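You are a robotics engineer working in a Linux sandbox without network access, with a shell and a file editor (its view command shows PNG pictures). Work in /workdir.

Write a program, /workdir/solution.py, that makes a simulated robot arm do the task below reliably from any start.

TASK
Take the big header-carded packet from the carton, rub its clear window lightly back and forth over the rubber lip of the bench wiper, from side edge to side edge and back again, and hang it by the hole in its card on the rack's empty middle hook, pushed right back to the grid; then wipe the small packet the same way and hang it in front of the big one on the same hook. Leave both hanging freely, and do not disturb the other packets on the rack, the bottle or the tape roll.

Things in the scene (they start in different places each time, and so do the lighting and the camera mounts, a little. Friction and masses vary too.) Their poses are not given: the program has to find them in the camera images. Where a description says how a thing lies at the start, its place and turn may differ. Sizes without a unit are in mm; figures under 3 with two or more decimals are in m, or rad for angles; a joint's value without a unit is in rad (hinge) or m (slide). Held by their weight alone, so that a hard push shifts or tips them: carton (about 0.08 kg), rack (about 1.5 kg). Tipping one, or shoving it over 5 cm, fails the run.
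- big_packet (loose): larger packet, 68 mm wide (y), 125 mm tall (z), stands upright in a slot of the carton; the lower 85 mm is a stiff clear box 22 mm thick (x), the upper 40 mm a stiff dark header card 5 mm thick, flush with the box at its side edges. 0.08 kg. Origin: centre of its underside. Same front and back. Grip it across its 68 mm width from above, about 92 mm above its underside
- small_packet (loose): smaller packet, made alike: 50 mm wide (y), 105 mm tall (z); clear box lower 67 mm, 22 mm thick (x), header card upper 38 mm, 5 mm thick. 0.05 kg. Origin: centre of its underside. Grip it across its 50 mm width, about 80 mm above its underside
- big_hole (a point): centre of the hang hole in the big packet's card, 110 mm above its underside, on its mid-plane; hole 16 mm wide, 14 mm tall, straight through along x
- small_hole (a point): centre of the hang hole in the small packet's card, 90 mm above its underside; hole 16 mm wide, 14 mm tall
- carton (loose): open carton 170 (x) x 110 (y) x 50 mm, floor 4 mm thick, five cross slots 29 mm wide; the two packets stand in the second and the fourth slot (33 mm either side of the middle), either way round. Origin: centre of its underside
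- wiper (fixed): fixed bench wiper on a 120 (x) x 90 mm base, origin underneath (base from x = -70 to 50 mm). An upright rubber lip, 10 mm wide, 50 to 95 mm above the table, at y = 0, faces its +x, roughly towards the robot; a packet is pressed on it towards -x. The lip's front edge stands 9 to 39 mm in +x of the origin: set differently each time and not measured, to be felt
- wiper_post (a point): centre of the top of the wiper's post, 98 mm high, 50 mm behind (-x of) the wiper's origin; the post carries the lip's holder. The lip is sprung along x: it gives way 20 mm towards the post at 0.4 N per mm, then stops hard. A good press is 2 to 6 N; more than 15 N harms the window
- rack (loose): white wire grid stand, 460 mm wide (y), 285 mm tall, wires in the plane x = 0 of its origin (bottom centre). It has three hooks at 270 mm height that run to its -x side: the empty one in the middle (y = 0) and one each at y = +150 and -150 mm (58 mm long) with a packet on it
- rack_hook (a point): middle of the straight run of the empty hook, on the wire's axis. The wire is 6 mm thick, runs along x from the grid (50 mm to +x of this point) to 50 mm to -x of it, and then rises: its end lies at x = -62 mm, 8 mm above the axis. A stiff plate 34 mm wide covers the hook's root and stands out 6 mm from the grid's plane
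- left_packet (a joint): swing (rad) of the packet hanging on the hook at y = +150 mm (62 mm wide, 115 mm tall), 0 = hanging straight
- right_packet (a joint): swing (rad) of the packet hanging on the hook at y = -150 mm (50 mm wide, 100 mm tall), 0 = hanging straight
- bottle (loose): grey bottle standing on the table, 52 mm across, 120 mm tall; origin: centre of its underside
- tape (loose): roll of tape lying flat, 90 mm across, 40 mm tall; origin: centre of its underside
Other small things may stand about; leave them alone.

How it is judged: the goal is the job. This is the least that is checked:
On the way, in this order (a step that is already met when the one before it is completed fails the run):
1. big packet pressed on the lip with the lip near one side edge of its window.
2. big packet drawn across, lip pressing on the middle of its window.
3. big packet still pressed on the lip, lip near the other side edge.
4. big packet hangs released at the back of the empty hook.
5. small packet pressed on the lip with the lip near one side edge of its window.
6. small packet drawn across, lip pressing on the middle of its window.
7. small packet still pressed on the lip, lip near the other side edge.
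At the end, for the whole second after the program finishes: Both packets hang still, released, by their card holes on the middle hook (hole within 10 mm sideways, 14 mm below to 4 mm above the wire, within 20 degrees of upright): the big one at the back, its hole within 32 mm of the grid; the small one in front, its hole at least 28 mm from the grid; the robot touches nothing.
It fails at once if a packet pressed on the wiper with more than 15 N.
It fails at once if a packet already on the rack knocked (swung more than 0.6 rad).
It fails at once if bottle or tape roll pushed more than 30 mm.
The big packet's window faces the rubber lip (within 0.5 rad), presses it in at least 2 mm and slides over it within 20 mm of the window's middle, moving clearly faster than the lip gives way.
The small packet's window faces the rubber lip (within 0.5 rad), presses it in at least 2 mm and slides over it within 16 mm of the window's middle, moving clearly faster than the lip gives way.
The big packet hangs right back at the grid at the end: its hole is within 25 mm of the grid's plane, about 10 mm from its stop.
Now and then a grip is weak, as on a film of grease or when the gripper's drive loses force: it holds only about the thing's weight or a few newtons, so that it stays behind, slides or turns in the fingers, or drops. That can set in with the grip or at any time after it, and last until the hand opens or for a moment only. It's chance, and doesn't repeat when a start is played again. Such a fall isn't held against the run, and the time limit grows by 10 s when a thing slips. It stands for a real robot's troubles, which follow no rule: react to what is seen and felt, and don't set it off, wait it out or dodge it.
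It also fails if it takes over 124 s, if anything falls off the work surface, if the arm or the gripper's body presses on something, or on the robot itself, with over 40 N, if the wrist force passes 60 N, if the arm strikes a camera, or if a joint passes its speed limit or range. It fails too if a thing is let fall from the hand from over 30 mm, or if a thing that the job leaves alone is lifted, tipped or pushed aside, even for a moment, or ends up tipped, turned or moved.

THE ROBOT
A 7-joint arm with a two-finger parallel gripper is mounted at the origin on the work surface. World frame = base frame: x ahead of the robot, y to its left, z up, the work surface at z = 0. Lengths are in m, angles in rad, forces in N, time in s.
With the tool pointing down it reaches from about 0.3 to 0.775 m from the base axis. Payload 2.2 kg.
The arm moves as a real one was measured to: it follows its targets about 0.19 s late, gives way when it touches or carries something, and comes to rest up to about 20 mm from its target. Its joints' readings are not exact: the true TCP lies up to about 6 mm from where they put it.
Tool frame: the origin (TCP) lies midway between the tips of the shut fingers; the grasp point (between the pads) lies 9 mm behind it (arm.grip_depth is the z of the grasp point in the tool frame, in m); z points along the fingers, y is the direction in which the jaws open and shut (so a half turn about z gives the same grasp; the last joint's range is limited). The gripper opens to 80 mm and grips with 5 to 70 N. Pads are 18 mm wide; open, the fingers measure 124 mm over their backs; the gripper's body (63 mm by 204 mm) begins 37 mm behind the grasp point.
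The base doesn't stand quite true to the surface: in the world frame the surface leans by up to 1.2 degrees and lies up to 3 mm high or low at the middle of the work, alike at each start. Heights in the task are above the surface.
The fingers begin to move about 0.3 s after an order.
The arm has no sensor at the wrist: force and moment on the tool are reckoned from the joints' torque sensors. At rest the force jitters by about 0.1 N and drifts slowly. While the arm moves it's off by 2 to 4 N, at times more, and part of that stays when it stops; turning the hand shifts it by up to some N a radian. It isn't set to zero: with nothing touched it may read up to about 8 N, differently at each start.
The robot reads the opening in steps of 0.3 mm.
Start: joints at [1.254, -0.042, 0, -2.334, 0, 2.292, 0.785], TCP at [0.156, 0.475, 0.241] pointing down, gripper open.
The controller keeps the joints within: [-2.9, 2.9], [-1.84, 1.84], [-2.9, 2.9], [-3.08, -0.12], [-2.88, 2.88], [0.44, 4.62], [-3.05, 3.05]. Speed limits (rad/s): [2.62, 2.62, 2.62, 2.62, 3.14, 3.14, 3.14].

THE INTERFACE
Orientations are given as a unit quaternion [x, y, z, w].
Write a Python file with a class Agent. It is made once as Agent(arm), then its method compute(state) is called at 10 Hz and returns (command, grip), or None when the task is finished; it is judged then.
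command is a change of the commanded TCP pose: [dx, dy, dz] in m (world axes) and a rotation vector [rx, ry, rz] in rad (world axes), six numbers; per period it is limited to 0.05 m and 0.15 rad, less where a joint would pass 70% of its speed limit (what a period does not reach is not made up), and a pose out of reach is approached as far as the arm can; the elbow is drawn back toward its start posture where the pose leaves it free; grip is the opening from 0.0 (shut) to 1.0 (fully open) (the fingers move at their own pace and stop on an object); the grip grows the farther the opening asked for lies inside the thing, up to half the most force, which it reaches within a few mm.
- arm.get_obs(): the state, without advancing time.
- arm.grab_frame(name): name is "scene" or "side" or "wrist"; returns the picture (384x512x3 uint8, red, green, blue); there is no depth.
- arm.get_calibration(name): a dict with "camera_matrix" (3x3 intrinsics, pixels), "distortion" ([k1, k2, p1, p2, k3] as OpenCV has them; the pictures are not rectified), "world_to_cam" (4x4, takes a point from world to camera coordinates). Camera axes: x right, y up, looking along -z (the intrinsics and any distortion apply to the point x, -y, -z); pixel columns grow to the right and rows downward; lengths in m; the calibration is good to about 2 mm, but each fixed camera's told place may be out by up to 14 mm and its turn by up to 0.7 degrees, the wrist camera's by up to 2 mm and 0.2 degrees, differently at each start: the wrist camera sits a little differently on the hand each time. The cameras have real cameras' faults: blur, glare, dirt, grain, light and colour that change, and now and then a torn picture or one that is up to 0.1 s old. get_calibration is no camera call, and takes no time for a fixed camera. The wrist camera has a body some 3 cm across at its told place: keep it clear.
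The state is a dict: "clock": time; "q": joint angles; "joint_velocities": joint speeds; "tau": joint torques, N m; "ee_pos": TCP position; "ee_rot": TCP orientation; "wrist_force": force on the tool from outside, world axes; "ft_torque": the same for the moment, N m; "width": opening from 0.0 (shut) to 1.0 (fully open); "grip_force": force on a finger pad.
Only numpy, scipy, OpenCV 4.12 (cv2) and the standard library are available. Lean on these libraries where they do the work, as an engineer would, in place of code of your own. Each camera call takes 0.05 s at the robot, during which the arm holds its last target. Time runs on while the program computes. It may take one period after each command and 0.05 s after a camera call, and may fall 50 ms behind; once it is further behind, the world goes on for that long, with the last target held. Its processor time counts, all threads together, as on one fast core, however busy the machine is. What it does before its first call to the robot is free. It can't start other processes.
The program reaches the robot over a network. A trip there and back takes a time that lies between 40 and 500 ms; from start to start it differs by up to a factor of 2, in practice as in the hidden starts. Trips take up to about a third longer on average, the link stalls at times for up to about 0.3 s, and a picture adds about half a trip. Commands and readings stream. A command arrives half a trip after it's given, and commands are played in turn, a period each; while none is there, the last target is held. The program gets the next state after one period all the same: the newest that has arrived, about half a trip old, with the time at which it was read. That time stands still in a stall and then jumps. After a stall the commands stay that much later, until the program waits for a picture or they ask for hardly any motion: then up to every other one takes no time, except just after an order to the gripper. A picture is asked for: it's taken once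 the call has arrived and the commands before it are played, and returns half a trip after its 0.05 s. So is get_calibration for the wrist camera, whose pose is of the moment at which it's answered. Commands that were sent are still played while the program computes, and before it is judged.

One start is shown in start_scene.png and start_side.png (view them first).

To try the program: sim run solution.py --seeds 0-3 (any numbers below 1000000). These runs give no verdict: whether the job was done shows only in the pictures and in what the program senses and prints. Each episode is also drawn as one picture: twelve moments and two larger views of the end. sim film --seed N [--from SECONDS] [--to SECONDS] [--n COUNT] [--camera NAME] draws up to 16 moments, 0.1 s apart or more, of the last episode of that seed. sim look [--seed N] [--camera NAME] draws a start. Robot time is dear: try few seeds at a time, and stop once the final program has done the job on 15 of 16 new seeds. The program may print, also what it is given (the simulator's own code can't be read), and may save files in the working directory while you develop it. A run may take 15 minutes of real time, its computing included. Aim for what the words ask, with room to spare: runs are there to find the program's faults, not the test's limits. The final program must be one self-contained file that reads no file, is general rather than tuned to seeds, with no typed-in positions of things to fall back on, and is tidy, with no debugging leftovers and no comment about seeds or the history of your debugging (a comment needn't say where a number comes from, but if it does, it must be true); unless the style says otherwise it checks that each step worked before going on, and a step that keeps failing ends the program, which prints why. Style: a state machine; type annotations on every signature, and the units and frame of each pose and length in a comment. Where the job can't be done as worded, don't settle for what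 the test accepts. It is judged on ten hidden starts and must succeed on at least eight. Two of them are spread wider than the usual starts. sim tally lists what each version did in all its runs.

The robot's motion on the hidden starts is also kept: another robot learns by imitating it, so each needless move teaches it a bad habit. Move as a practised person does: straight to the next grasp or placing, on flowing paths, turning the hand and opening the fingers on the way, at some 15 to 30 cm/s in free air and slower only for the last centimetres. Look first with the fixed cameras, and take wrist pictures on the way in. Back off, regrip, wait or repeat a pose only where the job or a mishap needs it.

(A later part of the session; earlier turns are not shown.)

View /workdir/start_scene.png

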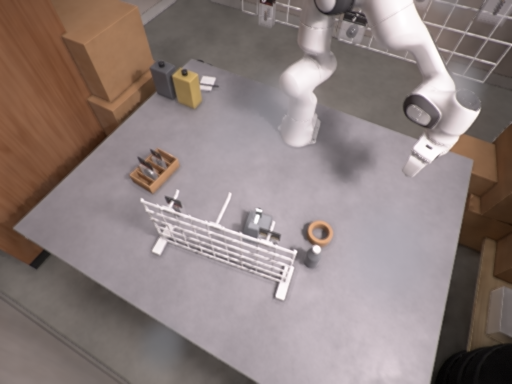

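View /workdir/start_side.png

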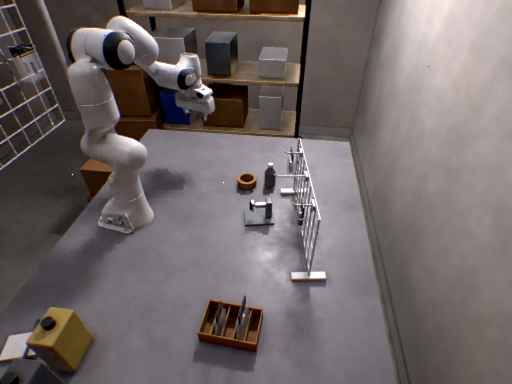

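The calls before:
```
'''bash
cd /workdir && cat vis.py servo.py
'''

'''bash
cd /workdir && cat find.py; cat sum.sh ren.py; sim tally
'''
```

```text
from __future__ import annotations
from collections import Counter
from copy import copy
from dataclasses import dataclass, field
from enum import Enum
from itertools import chain, product
from typing import Any, Callable, Generator, Iterator, Optional, Sequence

import cv2
import numpy as np
from scipy import ndimage
from scipy.spatial.transform import Rotation, Slerp

Array = np.ndarray
MM = 1e-3


# ---------------------------------------------------------------- poses
# A pose is a 4x4 matrix, m and rad, that takes a point from a thing's own frame to its parent's.

def pose(xyz: Sequence[float] = (0, 0, 0), rotvec: Sequence[float] = (0, 0, 0)) -> Array:
    out = np.eye(4)
    out[:3, :3] = cv2.Rodrigues(np.array(rotvec, float))[0]
    out[:3, 3] = xyz
    return out


def shift(x: float = 0.0, y: float = 0.0, z: float = 0.0) -> Array:
    return pose((x, y, z))


def inv(t: Array) -> Array:
    return np.linalg.inv(t)


def apply(t: Array, points: Array) -> Array:
    return np.asarray(points) @ t[:3, :3].T + t[:3, 3]


def turn_of(matrix: Array) -> Array:
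    """Rotation vector (rad) of a pose or a rotation matrix."""
    return Rotation.from_matrix(matrix[:3, :3]).as_rotvec()


def yaw_of(t: Array) -> float:
    return float(np.arctan2(-t[0, 1], t[1, 1]))


def unit(v: Array) -> Array:
    return v / (np.linalg.norm(v, axis=-1, keepdims=True) + 1e-12)


# ---------------------------------------------------------------- shapes

@dataclass
class Shape:
    """What a thing looks like; mm in its own frame."""
    boxes: list = field(default_factory=list)   # (x0, x1, y0, y1, z0, z1): show their edges and hide others
    solids: list = field(default_factory=list)  # boxes that only hide edges
    lines: list = field(default_factory=list)   # (start, end): further edges
    wires: list = field(default_factory=list)   # (start, end, radius): round rods
    caps: list = field(default_factory=list)    # (centre, outward direction, radius): their rounded ends

    def hides(self, points: Array, eye: Array) -> Array:
        """Which points (m, own frame) the shape hides from the eye (m, own frame)."""
        if not self.boxes + self.solids:
            return np.zeros(len(points), bool)
        limits = (np.array(self.boxes + self.solids, float).reshape(-1, 3, 2) + (0.2, -0.2)) * MM
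        reach = (limits - points[:, None, :, None]) / (eye - points + 1e-9)[:, None, :, None]
        enter, leave = reach.min(3).max(2), reach.max(3).min(2)
        return ((enter < leave) & (leave > 0) & (enter < 1)).any(1)

    def outline(self, eye: Array, step: float) -> tuple[Array, Array]:
        """Middles and half-spans (m, own frame) of the pieces of edge, about step m long, that the eye sees."""
        segments = list(self.lines)
        for box in self.boxes:
            segments += box_edges(box)
        for start, end, radius in self.wires:
            ends = np.array([start, end], float)
            side = radius * unit(np.cross(ends[1] - ends[0], eye / MM - ends[0]))
            segments += [ends + side, ends - side]
        for centre, outward, radius in self.caps:
            sight = unit(eye / MM - centre)
            side = unit(np.cross(outward, sight))
            angles = np.linspace(0, np.pi, 6)[:, None]
            arc = centre + 1.03 * radius * (np.cos(angles) * side + np.sin(angles) * np.cross(sight, side))
            segments += list(zip(arc[:-1], arc[1:]))
        ends = np.array(segments, float) * MM
        spans = ends[:, 1] - ends[:, 0]
        counts = np.maximum(np.rint(np.linalg.norm(spans, axis=1) / step), 1).astype(int)
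        index = np.repeat(np.arange(len(ends)), counts)
        halves = (spans / (2 * counts[:, None]))[index]
        rank = np.arange(len(index)) - (np.cumsum(counts) - counts)[index]
        middles = ends[index, 0] + halves * (2 * rank[:, None] + 1)
        seen = ~self.hides(middles, eye)
        return middles[seen], halves[seen]


def box_edges(box: Sequence[float]) -> list:
    corners = list(product(box[0:2], box[2:4], box[4:6]))
    return [(corners[i], corners[i | bit]) for i in range(8) for bit in (1, 2, 4) if not i & bit]


def loop(*corners: Sequence[float]) -> list:
    return list(zip(corners, corners[1:] + corners[:1]))


def rectangle(x0: float, x1: float, y0: float, y1: float, z: float) -> list:
    return loop((x0, y0, z), (x1, y0, z), (x1, y1, z), (x0, y1, z))


def circle(radius: float, z: float) -> list:
    return loop(*((radius * np.cos(a), radius * np.sin(a), z) for a in np.arange(20) * np.pi / 10))


# Every thing's frame has its origin as the task gives it, z up and x pointing away from the robot.
CARTON = Shape(
    solids=[(-85, 85, -55, -51, 0, 50), (-85, 85, 51, 55, 0, 50), (-85, -81, -55, 55, 0, 50), (81, 85, -55, 55, 0, 50),
            (-85, 85, -55, 55, 0, 4)],
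    lines=box_edges((-85, 85, -55, 55, 0, 50)) + rectangle(-81, 81, -51, 51, 50))
WIPER = Shape(boxes=[(-50, 70, -45, 45, 0, 8), (38.5, 61.5, -19, 19, 8, 98), (9, 38.5, -5.5, 5.5, 62, 84)])
LIP = Shape(boxes=[(8, 16, -11, 11, 50, 95)], wires=[((5, 0, 55), (5, 0, 90), 5)],
            caps=[((5, 0, 90), (-1, 0, 0.3), 5)])  # its origin lies under its front edge
TAPE = Shape(solids=[(-31, 31, -31, 31, 0, 39)], lines=circle(45, 40) + circle(32, 40) + circle(45, 0))
BOTTLE = Shape(solids=[(-18, 18, -18, 18, 0, 85)], lines=circle(26, 0) + circle(13, 120),
               wires=[((0, 0, 0), (0, 0, 85), 26), ((0, 0, 100), (0, 0, 120), 13)])
HOOK = Shape(wires=[((-100, 0, 270), (-6, 0, 270), 2.8), ((-112, 0, 278), (-100, 0, 270), 2.8)],
             caps=[((-112, 0, 278), (-12, 0, 8), 2.8)])
FEET = [(-60, 60, y - 15, y + 15, 0, 15.5) for y in (-230, 230)]
SIDE_HOOKS = [((-58, y, 270), (-6, y, 270), 2.8) for y in (-150, 150)]
POSTS = [((0, y, 16), (0, y, 285), 3.5) for y in (-230, 230)]
UPRIGHTS = [((-0.7, y, 20), (-0.7, y, 285), 1.9) for y in np.linspace(-230, 230, 10)[1:-1]]
RAILS = [((2.7, -230, z), (2.7, 230, z), 2.4) for z in np.linspace(22.4, 285.5, 6)]
PLATE = (-6, 1, -17, 17, 258, 281)
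RACK = Shape(boxes=FEET, wires=HOOK.wires + SIDE_HOOKS + POSTS + RAILS[::5])  # as seen from afar
GRID = Shape(boxes=FEET + [PLATE], wires=SIDE_HOOKS + POSTS + UPRIGHTS + RAILS)
FRAME = Shape(boxes=FEET + [PLATE], wires=SIDE_HOOKS + RAILS[-1:])  # as seen from above, with the grid edge-on


@dataclass
class Packet:
    """Sizes in m; heights are above the packet's underside."""
    name: str
    width: float
    height: float
    window: float  # height of the clear box
    hole: float    # height of the hole's centre
    grasp: float   # height at which it is gripped
    berth: float   # how far from the grid its hole is to hang
    mass: float    # kg

    def __post_init__(self) -> None:
        side, top, window, hole = (v / MM for v in (self.width / 2, self.height, self.window, self.hole))
        card = [(-2.5, 2.5, *span) for span in ((-side, -8, window, top), (8, side, window, top),
                                                (-9, 9, window, hole - 7), (-9, 9, hole + 7, top))]
        edges = box_edges((-2.5, 2.5, -side, side, window, top)) + box_edges((-2.5, 2.5, -8, 8, hole - 7, hole + 7))
        self.stripe = MM * np.array([(0, y * (side - 2.5), window + z) for y, z in ((-1, 1.5), (1, 1.5), (1, 9.7), (-1, 9.7))])
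        self.card = Shape(solids=card, lines=edges)
        self.shape = Shape(boxes=[(-11, 11, -side, side, 0, window)], solids=card, lines=edges)


BIG = Packet("big", 0.068, 0.125, 0.085, 0.110, grasp=0.097, berth=0.017, mass=0.08)
SMALL = Packet("small", 0.050, 0.105, 0.067, 0.090, grasp=0.080, berth=0.058, mass=0.05)


# ---------------------------------------------------------------- pictures

class Lens:
    """Turns a camera's pictures into those of a pinhole camera, with a margin so that nothing is cut off."""
    MARGIN = 10  # px

    def __init__(self, calibration: dict) -> None:
        self.matrix = np.array(calibration["camera_matrix"], float)
        self.matrix[:2, 2] += self.MARGIN
        size = (512 + 2 * self.MARGIN, 384 + 2 * self.MARGIN)
        self.maps = cv2.initUndistortRectifyMap(calibration["camera_matrix"], calibration["distortion"], None,
                                                self.matrix, size, cv2.CV_32FC1)
        self.valid = ((abs(self.maps[0] - 255.5) < 254.5) & (abs(self.maps[1] - 191.5) < 190.5)).astype(np.float32)
        self.pose = inv(np.diag([1.0, -1, -1, 1]) @ calibration["world_to_cam"])  # in the world, OpenCV's axes


class View:
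    """One picture and the pose of the camera in the world (x right, y down, z ahead)."""

    def __init__(self, picture: Array, lens: Lens, camera: Array) -> None:
        colour = cv2.cvtColor(picture.astype(np.float32), cv2.COLOR_RGB2YCrCb)
        colour[..., 0] = 2 * np.sqrt(128 * (colour[..., 0] + 12))  # evens out contrast in light and shade
        colour[..., 1:] = 2 * cv2.GaussianBlur(colour[..., 1:], (0, 0), 0.8)
        self.image = cv2.remap(colour, *lens.maps, cv2.INTER_LINEAR, borderMode=cv2.BORDER_REPLICATE)
        self.picture = picture
        self.lens, self.camera = lens, camera
        self.projection = lens.matrix @ inv(camera)[:3]
        self.valid = lens.valid.copy()
        self.blinds: list[tuple[Shape, Array]] = []  # things in the way, each with its pose in the world

    def project(self, points: Array) -> Array:
        """Pixels of points given in m, world frame."""
        rays = points @ self.projection[:, :3].T + self.projection[:, 3]
        return rays[..., :2] / np.maximum(rays[..., 2:], 1e-3)

    def tint(self, weights: Sequence[float]) -> Array:
        """A weighted sum of each pixel's shares of red, green and blue, less that of the table."""
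        colour = cv2.GaussianBlur(self.picture.astype(np.float32), (0, 0), 1.0)
        tint = colour @ np.float32(weights) / (colour.sum(2) + 20)
        return cv2.remap(tint - np.median(tint[::4, ::4]), *self.lens.maps, cv2.INTER_LINEAR)

    def cover(self, box: Sequence[float], place: Array) -> None:
        """Blanks out a box (mm in the frame whose world pose is place)."""
        corners = self.project(apply(place, np.reshape(box_edges(box), (-1, 3)) * MM))
        cv2.fillConvexPoly(self.valid, cv2.convexHull(corners.astype(np.int32)), 0.0)

    def sees(self, points: Array) -> Array:
        pixels = np.clip(np.rint(self.project(points)), 0, np.array(self.valid.shape[::-1]) - 1).astype(int)
        seen = self.valid[pixels[:, 1], pixels[:, 0]] > 0
        for shape, place in self.blinds:
            back = inv(place)
            seen &= ~shape.hides(apply(back, points), apply(back, self.camera[:3, 3]))
        return seen


def edge_field(image: Array, valid: Array, blur: float) -> tuple[Array, Array]:
    """Cosine and sine of twice the angle of the edge at each pixel, fading where there is none; blur in px."""
    gx, gy = cv2.Sobel(image, -1, 1, 0), cv2.Sobel(image, -1, 0, 1)
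    xx, xy, yy = (cv2.transform(p, np.ones((1, 3))) for p in (gx * gx, gx * gy, gy * gy))
    noise = np.median((xx + yy)[valid > 0.5][::7]) if valid.max() > 0.5 else 0.0
    weight = valid / (xx + yy + 6 * noise + 300)
    return cv2.GaussianBlur((yy - xx) * weight, (0, 0), blur), cv2.GaussianBlur(-2 * xy * weight, (0, 0), blur)


def sample(image: Array, pixels: Array) -> Array:
    """The image's values at a two-dimensional array of pixels; zero outside it."""
    return cv2.remap(image, pixels.astype(np.float32), None, cv2.INTER_LINEAR)


def score_grid(view: View, shape: Shape, centre: Array, reach: Sequence[float], cell: float, yaws: Array,
               step: float, attitude: Array = np.eye(4)) -> Array:
    """How well the picture's edges match the shape, posed by attitude, for each [yaw, y, x] of a level grid.

    The grid has cells of cell m and reaches reach (x, y) m to either side of centre (m, world frame).
    """
    layer = 0.03  # m between the level planes onto which the picture is warped
    eye = view.camera[:3, 3] - centre
    half = np.rint(np.array(reach) / cell).astype(int)
    outlines = []
    for yaw in yaws:
        place = pose(rotvec=(0, 0, yaw)) @ attitude
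        middles, halves = shape.outline(apply(inv(place), eye), step)
        middles, halves = apply(place, middles), halves @ place[:3, :3].T
        seen = view.sees(middles + centre) | (max(reach) > 0.1)
        middles, halves = middles[seen], unit(halves[seen])
        levels = np.rint(middles[:, 2] / layer).astype(int)
        middles += (eye - middles) * ((levels * layer - middles[:, 2]) / (eye - middles)[:, 2])[:, None]
        outlines.append((np.rint(middles[:, :2] / cell).astype(int), levels, halves))
    margin = np.max([abs(cells).max(0, initial=0) for cells, _, _ in outlines], 0) + 1
    rim = half + margin
    xs, ys = np.meshgrid(*(np.float32(cell * np.arange(-rim[i], rim[i] + 1) - eye[i]) for i in (0, 1)))
    upright = ((xs * xs - ys * ys) / (xs * xs + ys * ys + 1e-6), 2 * xs * ys / (xs * xs + ys * ys + 1e-6))
    image = cv2.GaussianBlur(view.image, (0, 0), max(0.6, 0.4 * cell * view.lens.matrix[0, 0] / np.linalg.norm(eye)))
    fields = {}
    for level in set(np.concatenate([levels for _, levels, _ in outlines])):
        corner = np.r_[centre + (*(-rim * cell), level * layer), 1]
        plane = view.projection @ np.array([(cell, 0, 0, 0), (0, cell, 0, 0), corner]).T
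        flat, valid = (cv2.warpPerspective(source, plane, xs.shape[::-1], flags=cv2.INTER_LINEAR | cv2.WARP_INVERSE_MAP,
                                           borderMode=cv2.BORDER_REPLICATE) for source in (image, view.valid))
        cos, sin = edge_field(flat, valid, 0.7)
        fields[level] = cos, sin, cos * upright[0] + sin * upright[1]
    scores = np.zeros((len(yaws), 2 * half[1] + 1, 2 * half[0] + 1), np.float32)
    for score, (cells, levels, directions) in zip(scores, outlines):
        for (col, row), level, (dx, dy, dz) in zip(cells + margin, levels, directions.tolist()):
            cos, sin, rising = (f[row:row + score.shape[0], col:col + score.shape[1]] for f in fields[level])
            score += rising if abs(dz) > 0.8 else (dx * dx - dy * dy) * cos + 2 * dx * dy * sin
        score /= max(len(cells), 1)
    return scores


def search(views: Sequence[View], shape: Shape, centre: Sequence[float], reach: Sequence[float], cell: float,
           yaws: Array, step: float, slack: float = 0.0, count: int = 1,
           attitude: Array = np.eye(4)) -> list[tuple[float, Array]]:
    """The best world poses of a shape with their scores; the views may disagree by slack m."""
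    centre = np.array(centre, float)
    grids = [score_grid(view, shape, centre, reach, cell, yaws, step, attitude) for view in views]
    size = 2 * round(slack / cell) + 1
    total = sum(0.8 * ndimage.maximum_filter(grid, (1, size, size)) + 0.2 * ndimage.uniform_filter(grid, (1, size, size))
                for grid in grids)
    found = []
    for _ in range(count):
        turn, row, col = np.unravel_index(total.argmax(), total.shape)
        near = np.s_[max(row - size // 2, 0):row + size // 2 + 1, max(col - size // 2, 0):col + size // 2 + 1]
        peaks = [np.unravel_index(grid[turn][near].argmax(), grid[turn][near].shape) for grid in grids]
        cells = np.mean(peaks, 0) + (near[0].start, near[1].start) - np.array(total.shape[1:]) // 2
        place = pose(centre + (*cells[::-1] * cell, 0), (0, 0, yaws[turn])) @ attitude
        found.append((float(total.max()) / len(views), place))
        total[:, max(row - size - 3, 0):row + size + 4, max(col - size - 3, 0):col + size + 4] = -1
    return found


Parts = list[tuple[Shape, Array]]  # shapes, each with its pose in the views' frame


@dataclass
class Fit:
    values: Array   # the model's parameters
    support: Array  # for each part, the share of its outline that lies on an edge of the pictures


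def edge_peaks(view: View, pixels: Array, along: Array, reach: int) -> tuple[Array, Array]:
    """Offsets (px) and strengths (0 to 1) of the edges that run beside pieces of outline, one row a piece."""
    normals = unit(along)[:, ::-1] * (-1, 1)
    offsets = np.arange(-reach - 2, reach + 3)
    spots = (pixels[:, None, None] + normals[:, None, None] * offsets[:, None, None]
             + along[:, None, None] * np.linspace(-0.85, 0.85, 7)[:, None]).astype(np.float32)
    samples = cv2.remap(view.image, spots.reshape(len(pixels), -1, 2), None, cv2.INTER_LINEAR,
                        borderMode=cv2.BORDER_REPLICATE)
    profile = samples.reshape(len(pixels), len(offsets), 7, 3).mean(2)
    slope = np.linalg.norm(profile[:, 2:] - profile[:, :-2], axis=2)
    left, middle, right = slope[:, :-2], slope[:, 1:-1], slope[:, 2:]
    peak = (middle > left) & (middle >= right)
    between = 0.5 * (left - right) / np.minimum(left - 2 * middle + right, -1e-6)
    floor = 4.0 + 3 * np.percentile(slope, 25)
    return offsets[2:-2] + between * peak, peak * middle ** 3 / (middle ** 3 + floor ** 3)


def fit(view: View, model: Callable[[Array], Parts], prior: Sequence[float], steps: Sequence[float],
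        widths: Sequence[float] = (4.0, 2.5, 1.5, 1.0)) -> Fit:
    """Pulls a model's outline onto the pictures' edges, looking ever less far (widths, px) for them.

    The parameters start at zero, with standard deviations prior; steps is the length (m) of each part's pieces of outline.
    """
    prior = np.array(prior, float)
    eye = view.camera[:3, 3]
    values = np.zeros(len(prior))  # in standard deviations
    for width in widths:
        parts = model(values * prior)
        nudged = [model((values + nudge) * prior) for nudge in 0.01 * np.eye(len(prior))]
        rows = []
        for k, ((shape, place), step) in enumerate(zip(parts, steps)):
            middles, halves = shape.outline(apply(inv(place), eye), step)
            points = apply(place, middles)
            pixels = view.project(points)
            along = view.project(apply(place, middles + halves)) - pixels
            seen = view.sees(points) & (np.linalg.norm(along, axis=1) > 0.7)
            for other, there in parts[:k] + parts[k + 1:]:
                seen &= ~other.hides(apply(inv(there), points), apply(inv(there), eye))
            if seen.any():
                middles, pixels, along = middles[seen], pixels[seen], along[seen]
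                normals = unit(along)[:, ::-1] * (-1, 1)
                slopes = [((view.project(apply(n[k][1], middles)) - pixels) * normals).sum(1) / 0.01 for n in nudged]
                rows.append((np.array(slopes).T, *edge_peaks(view, pixels, along, int(2.5 * width + 1)),
                             np.full(len(pixels), k)))
        if not rows:
            return Fit(values * prior, np.zeros(len(parts)))
        slopes, offsets, strengths, owners = (np.concatenate(column) for column in zip(*rows))
        change = np.zeros(len(prior))
        for _ in range(6):
            pull = strengths * np.exp(-0.5 * ((offsets - (slopes @ change)[:, None]) / width) ** 2)
            belief = pull / (pull.sum(1, keepdims=True) + 0.3) / width ** 2
            information = slopes.T @ (slopes * belief.sum(1)[:, None]) + np.eye(len(prior))
            change = np.linalg.solve(information, slopes.T @ (belief * offsets).sum(1) - values)
        values += change
    support = np.bincount(owners, pull.max(1), len(parts)) / np.maximum(np.bincount(owners, minlength=len(parts)), 4)
    return Fit(values * prior, support)
# ---------------------------------------------------------------- arm

PERIOD = 0.1  # s
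LINKS = ((0, 0.333, 0), (0, 0, -1), (0, 0.316, 1), (0.0825, 0, 1), (-0.0825, 0.384, -1), (0, 0, 1), (0.088, 0, 1))
FLANGE, GRASP_POINT = 0.107, 0.2104  # m from the last joint's origin, along its axis
JOINT_RANGES = np.array([(-2.9, 2.9), (-1.84, 1.84), (-2.9, 2.9), (-3.08, -0.12), (-2.88, 2.88), (0.44, 4.62), (-3.05, 3.05)])
JOINT_STEPS = 0.4 * PERIOD * np.array([2.62] * 4 + [3.14] * 3)  # rad a period, well inside the controller's cap

Leg = tuple[Array, float]  # a world pose of the hand and the speed (m/s) at which to go there


def jacobians(q: Array) -> tuple[Array, Array]:
    """The arm's Jacobians (world axes) at the grasp point and at the flange."""
    frame, axes, origins = np.eye(4), [], []
    for (a, d, twist), angle in zip(LINKS, q):  # modified Denavit-Hartenberg: m, m, quarter turns
        frame = frame @ pose((a, 0, 0), (twist * np.pi / 2, 0, 0)) @ pose((0, 0, d), (0, 0, angle))
        axes.append(frame[:3, 2])
        origins.append(frame[:3, 3])
    at_hand, at_flange = (np.hstack([np.cross(axes, apply(frame, (0, 0, z)) - np.array(origins)), axes]).T
                          for z in (GRASP_POINT, FLANGE))
    return at_hand, at_flange


def joint_step(q: Array, change: Array) -> Array:
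    """What the controller makes (rad) of one period's change of the hand's pose; it also draws the elbow back."""
    at_hand = jacobians(q)[0]
    elbow = -0.054 * q * (0, 0, 1, 0, 1, 0, 0)
    return elbow + np.linalg.pinv(at_hand) @ (change - at_hand @ elbow)


def gap(start: Array, end: Array) -> Array:
    """Shift (m) and rotation vector (rad) from one pose to another, in their parent's axes."""
    return np.r_[end[:3, 3] - start[:3, 3], turn_of(end[:3, :3] @ start[:3, :3].T)]


def moved(start: Array, change: Array) -> Array:
    """The inverse of gap."""
    end = pose(start[:3, 3] + change[:3], change[3:])
    end[:3, :3] = end[:3, :3] @ start[:3, :3]
    return end


def flow(start: Array, legs: Sequence[Leg], blend: int = 5) -> Array:
    """World poses from start on, one a period, through legs whose corners are rounded over blend periods."""
    points = np.array([start] + [end for end, _ in legs])
    steps = np.array([gap(a, b) for a, b in zip(points[:-1], points[1:])])
    spans = np.maximum(np.linalg.norm(steps[:, :3], axis=1) / [speed for _, speed in legs],
                       np.linalg.norm(steps[:, 3:], axis=1) / 0.9)  # s, turning at 0.9 rad/s at most
    times = np.r_[0, np.cumsum(spans + 1e-6)]
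    ticks = np.clip(np.arange(1 - blend, np.ceil(times[-1] / PERIOD) + blend) * PERIOD, 0, times[-1])
    turns = Slerp(times, Rotation.from_matrix(points[:, :3, :3]))(ticks).as_matrix().reshape(-1, 9)
    columns = [*turns.T, *(np.interp(ticks, times, column) for column in points[:, :3, 3].T)]
    kernel = np.hanning(blend + 2)[1:-1] ** 0.5
    smooth = np.transpose([np.convolve(column, kernel / kernel.sum(), "valid") for column in columns])
    path = np.tile(np.eye(4), (len(smooth), 1, 1))
    path[:, :3, :3] = Rotation.from_matrix(smooth[:, :9].reshape(-1, 3, 3)).as_matrix()
    path[:, :3, 3] = smooth[:, 9:]
    return path


class Servo:
    """Makes the hand follow a path despite the arm's friction and give.

    The hand's frame has its origin at the grasp point, z up the fingers and x towards the wrist camera.
    The arm is modelled, from logged moves, as springs to its target with dry friction in each joint.
    """
    JOINT_SPRINGS = np.diag([40.0, 30, 50, 25, 35, 25, 10])         # N m/rad
    FLANGE_SPRINGS = np.diag([400.0, 400, 400, 15, 15, 15])         # N/m, N m/rad
    FRICTION = np.array([0.36, 1.2, 0.75, 0.93, 0.78, 0.87, 0.46])  # N m
    BIAS = np.array([0.1, 0.8, 0.48, -0.38, 0.0, 0.07, -0.06])      # N m, pulls on each joint
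    ZEROS = np.array([0, 0.004, 0.002, 0, 0.017, 0.003, 0.010])     # rad, true less read; from wrist pictures
    TOLERANCE = np.array([0.3 * MM] * 3 + [0.003] * 3)              # m and rad, left uncorrected

    def __init__(self, state: dict, grip_depth: float) -> None:
        self.hand_in_tool = pose((0, 0, grip_depth), (np.pi, 0, 0))
        self.read(state)
        self.goal = self.hand                                # world pose that the hand is meant to have
        self.q = np.array(state["q"])                        # rad, the joint angles expected there
        self.sent = self.read_hand @ inv(self.hand_in_tool)  # commanded world pose of the TCP
        self.recent = [self.goal] * 8                        # the last goals, newest last
        self.recent_q = [self.q] * 5                         # the same for q, back to the time of the newest reading
        self.drag = np.zeros(7)                              # share of each joint's friction that is made up for
        self.trim = np.zeros(6)                              # m and rad, world axes

    def read(self, state: dict) -> None:
        """Takes in a state: the hand's world pose as read and as it truly is, and its speed (m/s, rad/s)."""
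        self.state = state
        at_hand = jacobians(state["q"])[0]
        self.read_hand = pose(state["ee_pos"], Rotation.from_quat(state["ee_rot"]).as_rotvec()) @ self.hand_in_tool
        self.hand = moved(self.read_hand, at_hand @ self.ZEROS)
        self.speed = at_hand @ state["joint_velocities"]

    def rested(self) -> None:
        """Notes that every command has been played."""
        self.recent = [self.goal] * len(self.recent)
        self.q = np.array(self.state["q"])
        self.recent_q = [self.q] * len(self.recent_q)

    def realign(self) -> None:
        """Makes up, at rest, for commands that the controller cut short at a joint's limits."""
        self.sent = moved(self.sent, self.trim.clip(-0.004, 0.004) - self.trim - gap(self.hand, self.goal))
        self.trim = self.trim.clip(-0.004, 0.004)

    def give_way(self) -> None:
        """Stops pushing: makes where the hand is its goal."""
        self.goal = self.hand
        self.trim = np.clip(self.trim, -0.003, 0.003)
        self.rested()

    def error(self) -> Array:
        """From the hand to the nearest place where, given the link's delay, it should be by now: m and rad, world axes."""
        gaps = np.array([gap(self.hand, goal) for goal in self.recent[:-3]])
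        runs = np.diff(gaps, axis=0)
        shares = -(gaps[:-1, :3] * runs[:, :3]).sum(1) / ((runs[:, :3] ** 2).sum(1) + 1e-12)
        nearest = gaps[:-1] + np.clip(shares, 0, 1)[:, None] * runs
        return nearest[np.linalg.norm(nearest[:, :3], axis=1).argmin()]

    def pace(self, path: Array) -> Iterator[Array]:
        """The poses of a path, with more put in wherever a joint would go too fast."""
        at, changes = 0.0, [gap(a, b) for a, b in zip(path[:-1], path[1:])]
        while at < len(changes):
            at = min(at + 1 / max(1.0, np.max(abs(joint_step(self.q, changes[int(at)])) / JOINT_STEPS)), len(changes))
            yield path[-1] if at == len(changes) else moved(path[int(at)], (at % 1) * changes[int(at)])

    def leeway(self, legs: Sequence[Leg]) -> float:
        """How near (rad) any joint would come to the end of its range on these legs; the last counts half."""
        q, least, path = self.q, np.inf, flow(self.goal, legs, 1)
        for a, b in zip(path[:-1], path[1:]):
            q = q + joint_step(q, gap(a, b))
            least = min(least, np.min(np.minimum(q - JOINT_RANGES[:, 0], JOINT_RANGES[:, 1] - q) * (1, 1, 1, 1, 1, 1, 0.5)))
        return least

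    def command(self, goal: Array, load: Array) -> Array:
        """The command that brings the hand to goal (world pose) while load (N, world axes) acts on it."""
        advance = joint_step(self.q, gap(self.goal, goal))
        drift = 0.15 * (self.state["q"] - self.recent_q[0])
        self.q = self.q + advance + drift
        self.recent_q = [q + drift for q in self.recent_q[1:]] + [self.q]
        at_hand, at_flange = jacobians(self.q)
        calm = 1 / (1 + (np.linalg.norm(gap(self.recent[0], goal)[:3]) / 0.05) ** 4)  # no feedback on fast moves
        error = self.error() * calm
        error -= np.clip(error, -self.TOLERANCE, self.TOLERANCE)
        self.drag = np.clip(self.drag + (advance + 0.3 * np.linalg.pinv(at_hand) @ error) / 0.005, -1, 1)
        self.trim = np.clip(self.trim + 0.1 * error, -0.04, 0.04)
        torque = 0.9 * self.FRICTION * self.drag - self.BIAS - at_hand[:3].T @ load
        springs = self.JOINT_SPRINGS + at_flange.T @ self.FLANGE_SPRINGS @ at_flange
        offset = at_hand @ (np.linalg.solve(springs, torque) - self.ZEROS) + self.trim
        change = gap(self.sent, moved(goal, offset) @ inv(self.hand_in_tool))
        change /= max(1.0, np.linalg.norm(change[:3]) / 0.045, np.linalg.norm(change[3:]) / 0.13)
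        self.goal, self.sent, self.recent = goal, moved(self.sent, change), self.recent[1:] + [goal]
        return change
```

```text
# ---------------------------------------------------------------- finding things

UPRIGHT = (0.01, 0.01, 0.004, 0.015, 0.015, 0.08)  # prior of a thing that stands on the table: m and rad, own axes
BROWN, RED = (1, 0, -1), (1, -2, 1)  # tints of the carton and of the stripe on a packet's card
KNEE = shift(-0.1, 0, 0.27)  # where the empty hook starts to rise, in the rack's frame


def nudge(place: Array, values: Array) -> Array:
    """A pose changed by a shift (m) and a rotation vector (rad) in its own axes."""
    return place @ pose(values[:3], values[3:6])


def level(place: Array) -> Array:
    """The upright pose on the table under a world pose."""
    return pose(place[:3, 3] * (1, 1, 0), (0, 0, yaw_of(place)))


def distance(a: Array, b: Array) -> float:
    """Level distance (m) between two world poses."""
    return float(np.linalg.norm((a - b)[:2, 3]))


def spread(limit: float, step: float) -> Array:
    return step * np.arange(-round(limit / step), round(limit / step) + 1)


@dataclass
class Layout:
    """Rough world poses of the things on the table."""
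    rack: Array
    carton: Array
    tape: Array
    bottle: Array
    wipers: list[Array]  # the likeliest first


def find_layout(views: Sequence[View]) -> Optional[Layout]:
    """Searches the arm's reach in the fixed cameras' pictures, blanking out each thing once it is found."""
    cell, slack, square = 0.004, 0.012, np.zeros(1)
    rack_score, rack = search(views, RACK, (0.66, 0, 0), (0.16, 0.28), cell, spread(0.33, 0.03), 0.03, slack)[0]
    cartons = [search(views, CARTON, (0.47, y, 0), (0.22, 0.28), cell, spread(1.0, 0.1), 0.03, slack)[0] for y in (-0.28, 0.28)]
    carton_score, carton = max(cartons, key=lambda found: found[0])
    for view in views:
        view.cover((-95, 95, -65, 65, 0, 60), carton)
    tape = search(views, TAPE, (0.5, 0, 0), (0.22, 0.56), cell, square, 0.014, slack)[0][1]
    for view in views:
        view.cover((-42, 42, -42, 42, 0, 40), tape)
    bottle = search(views, BOTTLE, (0.55, 0, 0), (0.22, 0.56), cell, square, 0.012, slack)[0][1]
    for view in views:
        view.cover((-26, 26, -26, 26, 0, 100), bottle)
    wipers = []
    for front in (-14, -24, -34):
        shape = Shape(boxes=WIPER.boxes + [(front, front + 16, -9, 9, 50, 95)])
        wipers += search(views, shape, apply(rack, (-0.2, 0, 0)), (0.14, 0.3), cell, spread(0.48, 0.12), 0.015, slack, 4)
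    taken, distinct = [(carton, 0.11), (tape, 0.09), (bottle, 0.06)], []
    for _, wiper in sorted(wipers, key=lambda found: -found[0]):
        if (inv(rack) @ wiper)[0, 3] < -0.07 and all(distance(wiper, other) > room for other, room in taken):
            distinct.append(wiper)
            taken.append((wiper, 0.04))
    return Layout(rack, carton, tape, bottle, distinct) if rack_score > 0.2 and carton_score > 0.3 and distinct else None


def unlike_carton(view: View, carton: Array) -> View:
    """The view with the carton's brown made black and all that is grey made white."""
    brown = view.tint(BROWN)
    rim = view.project(apply(carton, [(x, y, 0.05) for x in spread(0.08, 0.008) for y in (-0.053, 0.053)]))
    full = np.median(sample(brown, rim[None]))
    grey = copy(view)
    grey.image = cv2.merge([60 * np.clip(1.25 - 1.5 * brown / max(full, 0.02), 0, 1).astype(np.float32)] * 3)
    return grey


def find_in_slot(view: View, grey: View, slot: Array, packet: Packet) -> tuple[float, Array]:
    """Score and world pose of a packet that stands in a slot (the world pose of the middle of its floor)."""
    reach, yaws = (0.012, 0.054 - packet.width / 2), yaw_of(slot) + spread(0.06, 0.03)
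    scores = sum(score_grid(v, packet.shape, slot[:3, 3], reach, MM, yaws, 0.006) for v in (view, grey)) / 2
    places = slot[:3, 3] + np.stack(np.broadcast_arrays(*np.meshgrid(spread(reach[0], MM), spread(reach[1], MM)), 0.0), -1)
    top = packet.height * slot[:3, 2] + packet.width * spread(0.48, 0.04)[:, None] * slot[:3, 1]
    greyness = sample(grey.image[..., 0], view.project(places.reshape(-1, 1, 3) + top)).mean(1).reshape(places.shape[:2]) / 60
    scores *= greyness ** 6 * (abs(apply(inv(slot), places)[..., 0]) < 0.007)  # the card's top is grey from end to end
    turn, row, col = np.unravel_index(scores.argmax(), scores.shape)
    return float(scores.max()), pose(places[row, col], (0, 0, yaws[turn]))


def find_in_carton(view: View, guess: Array, packets: Sequence[Packet]) -> tuple[Array, list[Array], Array]:
    """World poses of the carton and of the packets that stand in it, and how surely (0 to 1) each was seen."""
    carton = search([view], CARTON, level(guess)[:3, 3], (0.04, 0.04), 0.002, yaw_of(guess) + spread(0.2, 0.05), 0.015)[0][1]
    carton = nudge(carton, fit(view, lambda v: [(CARTON, nudge(carton, v))], UPRIGHT, (0.01,), (2.5, 1.5, 1.0)).values)
    grey = unlike_carton(view, carton)
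    trials = [[find_in_slot(view, grey, carton @ shift(x, 0, 0.004), packet) for packet, x in zip(packets, (side, -side))]
              for side in (0.033, -0.033)]
    scores, places = zip(*max(trials, key=lambda trial: sum(score for score, _ in trial)))
    slots = [inv(carton) @ place for place in places]

    def model(v: Array) -> Parts:
        base = nudge(carton, v)
        return [(CARTON, base)] + [(packet.shape, base @ pose(slot[:3, 3] + (x, y, 0), (0, pitch, yaw_of(slot) + yaw)))
                                   for packet, slot, (x, y, pitch, yaw) in zip(packets, slots, v[6:].reshape(-1, 4))]

    result = fit(view, model, UPRIGHT + (0.002, 0.003, 0.005, 0.04) * len(packets), (0.01, 0.005, 0.005), (2.0, 1.5, 1.0))
    carton, *places = (place for _, place in model(result.values))
    return carton, places, result.support * np.r_[1.0, np.greater(scores, 0.14)]


def fit_packet(view: View, packet: Packet, start: Array, prior: Sequence[float]) -> tuple[Array, float]:
    """A packet's world pose, from one that is nearly right, and how surely it was seen."""
    pivot = shift(z=packet.grasp)
    result = fit(view, lambda v: [(packet.shape, nudge(start @ pivot, v) @ inv(pivot))], prior, (0.005,), (5, 2.5, 1.5))
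    return nudge(start @ pivot, result.values) @ inv(pivot), float(result.support[0])


def stripe_share(view: View, red: Array, packet: Packet, place: Array) -> float:
    """The share of the mask red that is explained by the stripe of a packet at this world pose."""
    face = np.copysign(0.0025, apply(inv(place), view.camera[:3, 3])[0])
    corners = view.project(apply(place, packet.stripe + (face, 0, 0))).round().astype(np.int32)
    stripe = cv2.dilate(cv2.fillConvexPoly(np.zeros(red.shape, np.uint8), corners, 1), np.ones((5, 5), np.uint8))
    return float((np.count_nonzero(red & (stripe > 0)) + 60) / (np.count_nonzero(red) + 60))


def find_in_hand(view: View, hand: Array, packet: Packet, guess: Array) -> tuple[Array, float]:
    """The packet's pose in the hand's frame, though it may have slid or turned, and how surely it was seen."""
    prior = (0.002, 0.002, 0.002, 0.01, 0.04, 0.01)
    red = view.tint(RED) > 0.06
    red[:230] = red[:, :130] = red[:, 400:] = False  # leaves what lies between the fingers

    def trial(start: Array) -> tuple[Array, float]:
        place, seen = fit_packet(view, packet, start, prior)
        return inv(hand) @ place, seen * stripe_share(view, red, packet, place) ** 0.5

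    held, seen = trial(hand @ guess)
    if seen > 0.55:
        return held, seen
    cos, sin = edge_field(cv2.GaussianBlur(view.image, (0, 0), 1.0), view.valid, 2.0)
    starts = []
    for pitch in spread(0.72, 0.08):
        place = hand @ pose(rotvec=(0, pitch, 0)) @ guess
        slides = np.array([(x, 0, z) for x in spread(0.009, 0.0015) for z in np.arange(-0.03, 0.007, 0.0015)]) @ place[:3, :3].T
        middles, halves = packet.shape.outline(apply(inv(place), view.camera[:3, 3]), 0.01)
        points = apply(place, middles) + slides[:, None]
        pixels = view.project(points)
        along = view.project(points + halves @ place[:3, :3].T) - pixels
        dx, dy = np.moveaxis(unit(along), 2, 0)
        match = (dx * dx - dy * dy) * sample(cos, pixels) + 2 * dx * dy * sample(sin, pixels)
        scores = (match * np.linalg.norm(along, axis=2)).sum(1)
        for best in np.argsort(scores)[-3:]:
            start = pose(slides[best]) @ place
            starts.append((scores[best] * stripe_share(view, red, packet, start), start))
    other = max((trial(start) for _, start in sorted(starts, key=lambda start: -start[0])[:3]), key=lambda found: found[1])
    return other if other[1] > 1.15 * seen else (held, seen)


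def find_standing(view: View, packet: Packet, centre: Array, reach: float) -> tuple[Array, float]:
    """The world pose of a packet that stands within reach (m) of centre (m, world frame), and how surely it was seen."""
    plain = copy(view)
    plain.valid = view.valid * (cv2.dilate(view.tint(BROWN), np.ones((5, 5), np.uint8)) < 0.09)
    found = []
    for _, rough in search([plain], packet.shape, centre, (reach, reach), 0.0025, spread(np.pi / 2, np.pi / 36)[1:], 0.01, 0.0, 4):
        start = search([plain], packet.shape, rough[:3, 3], (0.014, 0.014), MM, yaw_of(rough) + spread(0.12, 0.03), 0.005)[0][1]
        place, seen = fit_packet(view, packet, start, (0.003, 0.003, 0.002, 0.005, 0.005, 0.04))
        top = view.project(apply(place, [(0, y * packet.width, packet.height) for y in spread(0.45, 0.05)]))[None]
        dark = sample(view.image[..., 0], top) < 0.96 * np.median(view.image[::4, ::4, 0])
        found.append((place, seen * float(np.mean(dark * sample(plain.valid, top))) ** 2))
    return max(found, key=lambda trial: trial[1])


def find_lying(view: View, packet: Packet, table: float, on_carton: bool) -> tuple[Array, float]:
    """The world pose of a fallen packet, found by its stripe, and how surely it was seen; table is the height (m) there."""
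    count, labels = cv2.connectedComponents(((view.tint(RED) > 0.06) & (view.valid > 0)).astype(np.uint8))
    sizes = np.bincount(labels.ravel(), minlength=count)[1:]
    eye, middle = view.camera[:3, 3], packet.stripe.mean(0)
    rests = [(np.pi / 2, 0.0, 1.0), (1.2, 0.0, 0.75), (0.8, 0.0, 0.75), (0.4, 0.0, 0.75)]  # rad from upright, m above the table, odds
    rests += [(np.pi / 2, 0.048, 0.85), (1.0, 0.02, 0.75)] if on_carton else []
    found = [(np.eye(4), 0.0)]
    for label in 1 + np.argsort(-sizes)[:min(2, np.count_nonzero(sizes > 60))]:
        red = labels == label
        rays = np.c_[np.argwhere(red)[:, ::-1], np.ones(np.count_nonzero(red))] @ inv(view.projection[:, :3]).T
        for (slope, floor, odds), turn in product(rests, (0, np.pi)):
            attitude = pose((0, 0, table + floor + 0.011 * np.sin(slope)), (0, -slope, 0))
            points = eye + rays * ((apply(attitude, middle)[2] + 0.002 - eye[2]) / rays[:, 2:])
            along = np.linalg.eigh(np.cov(points[:, :2].T))[1][:, 1]
            start = pose(rotvec=(0, 0, np.arctan2(-along[0], along[1]) + turn)) @ attitude
            start[:2, 3] += (points.mean(0) - apply(start, middle))[:2]
            loose = 0.005 if odds == 1 else 0.1
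            place, seen = fit_packet(view, packet, start, (0.002 + loose / 20, 0.004, 0.004, 0.05, loose, loose / 2))
            found.append((place, seen * odds * stripe_share(view, red, packet, place)))
    return max(found, key=lambda trial: trial[1])


def fit_wiper(view: View, wiper: Array, lip: float, widths: Sequence[float]) -> tuple[Array, float, Fit]:
    """The wiper's world pose, and how far (m) the lip's front edge stands from its origin towards the robot."""
    top = shift(z=0.08)

    def model(v: Array) -> Parts:
        place = nudge(wiper @ top, v) @ inv(top)
        return [(WIPER, place), (LIP, place @ shift(-lip - v[6]))]

    result = fit(view, model, UPRIGHT + (0.005,), (0.006, 0.003), widths)
    return model(result.values)[0][1], lip + result.values[6], result


def find_lip(view: View, wiper: Array, least: float, most: float) -> float:
    """How far (m, from least to most) the black lip's front edge stands from the wiper's origin."""
    fronts = np.arange(least, most, 0.0005)

    def light(spots: Sequence[Sequence[float]]) -> Array:
        points = apply(wiper, np.array(spots) * MM - fronts[:, None, None] * (1, 0, 0))
        return sample(view.image[..., 0], view.project(points)).mean(1)

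    lip = light([(x, y, 92) for x in (2, 4, 6) for y in (-2, 0, 2)])
    holder = light([(x, y, 95) for x in (10, 12, 14) for y in (-8, -3, 3, 8)])
    return float(fronts[np.argmax(0.5 * holder - lip)])


def find_wiper(view: View, guess: Array) -> tuple[Array, float, Fit]:
    """As fit_wiper, from a guess that may be some centimetres out."""
    wiper = search([view], WIPER, level(guess)[:3, 3], (0.044, 0.044), 0.002, yaw_of(guess) + spread(0.5, 0.05), 0.008)[0][1]
    return fit_wiper(view, wiper, find_lip(view, wiper, 0.007, 0.042), (2.5, 1.5, 1.0))


def fit_rack(view: View, guess: Array, edge_on: bool = False) -> tuple[Array, float]:
    """The rack's world pose, from a guess that is right to a few millimetres, and how surely it was seen."""
    def model(v: Array) -> Parts:
        place = nudge(guess @ KNEE, v) @ inv(KNEE)
        return [(HOOK, place), (FRAME if edge_on else GRID, place)]

    prior = (0.002, 0.002, 0.001, 0.001, 0.001, 0.003) if edge_on else (0.005, 0.005, 0.004, 0.01, 0.01, 0.04)
    result = fit(view, model, prior, (0.002, 0.008 if edge_on else 0.015), (5, 2.5, 1.5, 1.0))
    return model(result.values)[0][1], float(np.sqrt(result.support.prod()))


def find_rack(view: View, guess: Array) -> tuple[Array, float]:
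    """As fit_rack, from a guess that may be some centimetres out."""
    whole = Shape(boxes=FEET, wires=HOOK.wires + POSTS + UPRIGHTS + RAILS)
    guess = search([view], whole, level(guess)[:3, 3], (0.04, 0.04), 0.002, yaw_of(guess) + spread(0.08, 0.02), 0.015)[0][1]
    guess = search([view], HOOK, guess[:3, 3], (0.014, 0.014), 0.001, np.array([yaw_of(guess)]), 0.003)[0][1]
    return fit_rack(view, guess)


def find_hanging(view: View, rack: Array, packet: Packet) -> tuple[Array, float]:
    """The world pose of the packet on the middle hook, and how surely it was seen."""
    hole = shift(z=packet.hole)
    start = search([view], packet.card, apply(rack, (-packet.berth - 0.012, 0, 0.266 - packet.hole)), (0.026, 0.008), MM,
                   yaw_of(rack) + spread(0.2, 0.04), 0.004)[0][1] @ hole
    result = fit(view, lambda v: [(packet.card, nudge(start, v) @ inv(hole))], (0.002, 0.002, 0.002, 0.03, 0.03, 0.04),
                 (0.003,), (2.5, 1.5))
    place = nudge(start, result.values) @ inv(hole)
    return place, result.support[0]
for s in "$@"; do echo == $s; python3 show.py r_$s x | grep -v fixed | cut -c1-120; done
import sys,re,os
pre=sys.argv[1]
for l in sys.stdin:
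    print(l,end='')
    m=re.match(r'seed (\d+)',l)
    if m: s=m.group(1)
    m=re.search(r'FILE (\S+)',l)
    if m and os.path.exists(m.group(1)): os.rename(m.group(1),f'/workdir/data/{pre}_{s}.pkl')
version 1, probe0.py: 2 runs, on seeds 0-1; peak wrist force 0 N, highest fall 0 mm, largest shift of a thing to be left alone 0 mm
version 2, probe0.py: 32 runs, on seeds 0-31; peak wrist force 0 N, highest fall 0 mm, largest shift of a thing to be left alone 0 mm
version 3, probe1.py: 1 runs, on seeds 0; peak wrist force 2 N, highest fall 0 mm, largest shift of a thing to be left alone 0 mm
version 4, dev.py: 1 runs, on seeds 0; peak wrist force 4 N, highest fall 0 mm, largest shift of a thing to be left alone 2 mm
version 5, dev.py: 4 runs, on seeds 5-6,21,28; peak wrist force 54 N, highest fall 2 mm, largest shift of a thing to be left alone 13 mm
version 6, probe2.py: 12 runs, on seeds 1-4,7-14; peak wrist force 1 N, highest fall 0 mm, largest shift of a thing to be left alone 0 mm
version 7, dev.py: 8 runs, on seeds 2,13-14,22,25,28,30-31; peak wrist force 49 N, highest fall 2 mm, largest shift of a thing to be left alone 28 mm
version 8, dev.py: 4 runs, on seeds 2,25,28,30; peak wrist force 17 N, highest fall 59 mm, largest shift of a thing to be left alone 18 mm
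version 9, dev.py: 4 runs, on seeds 2,13,25,28; peak wrist force 5 N, highest fall 1 mm, largest shift of a thing to be left alone 0 mm
The program as it stands hasn't run.
```

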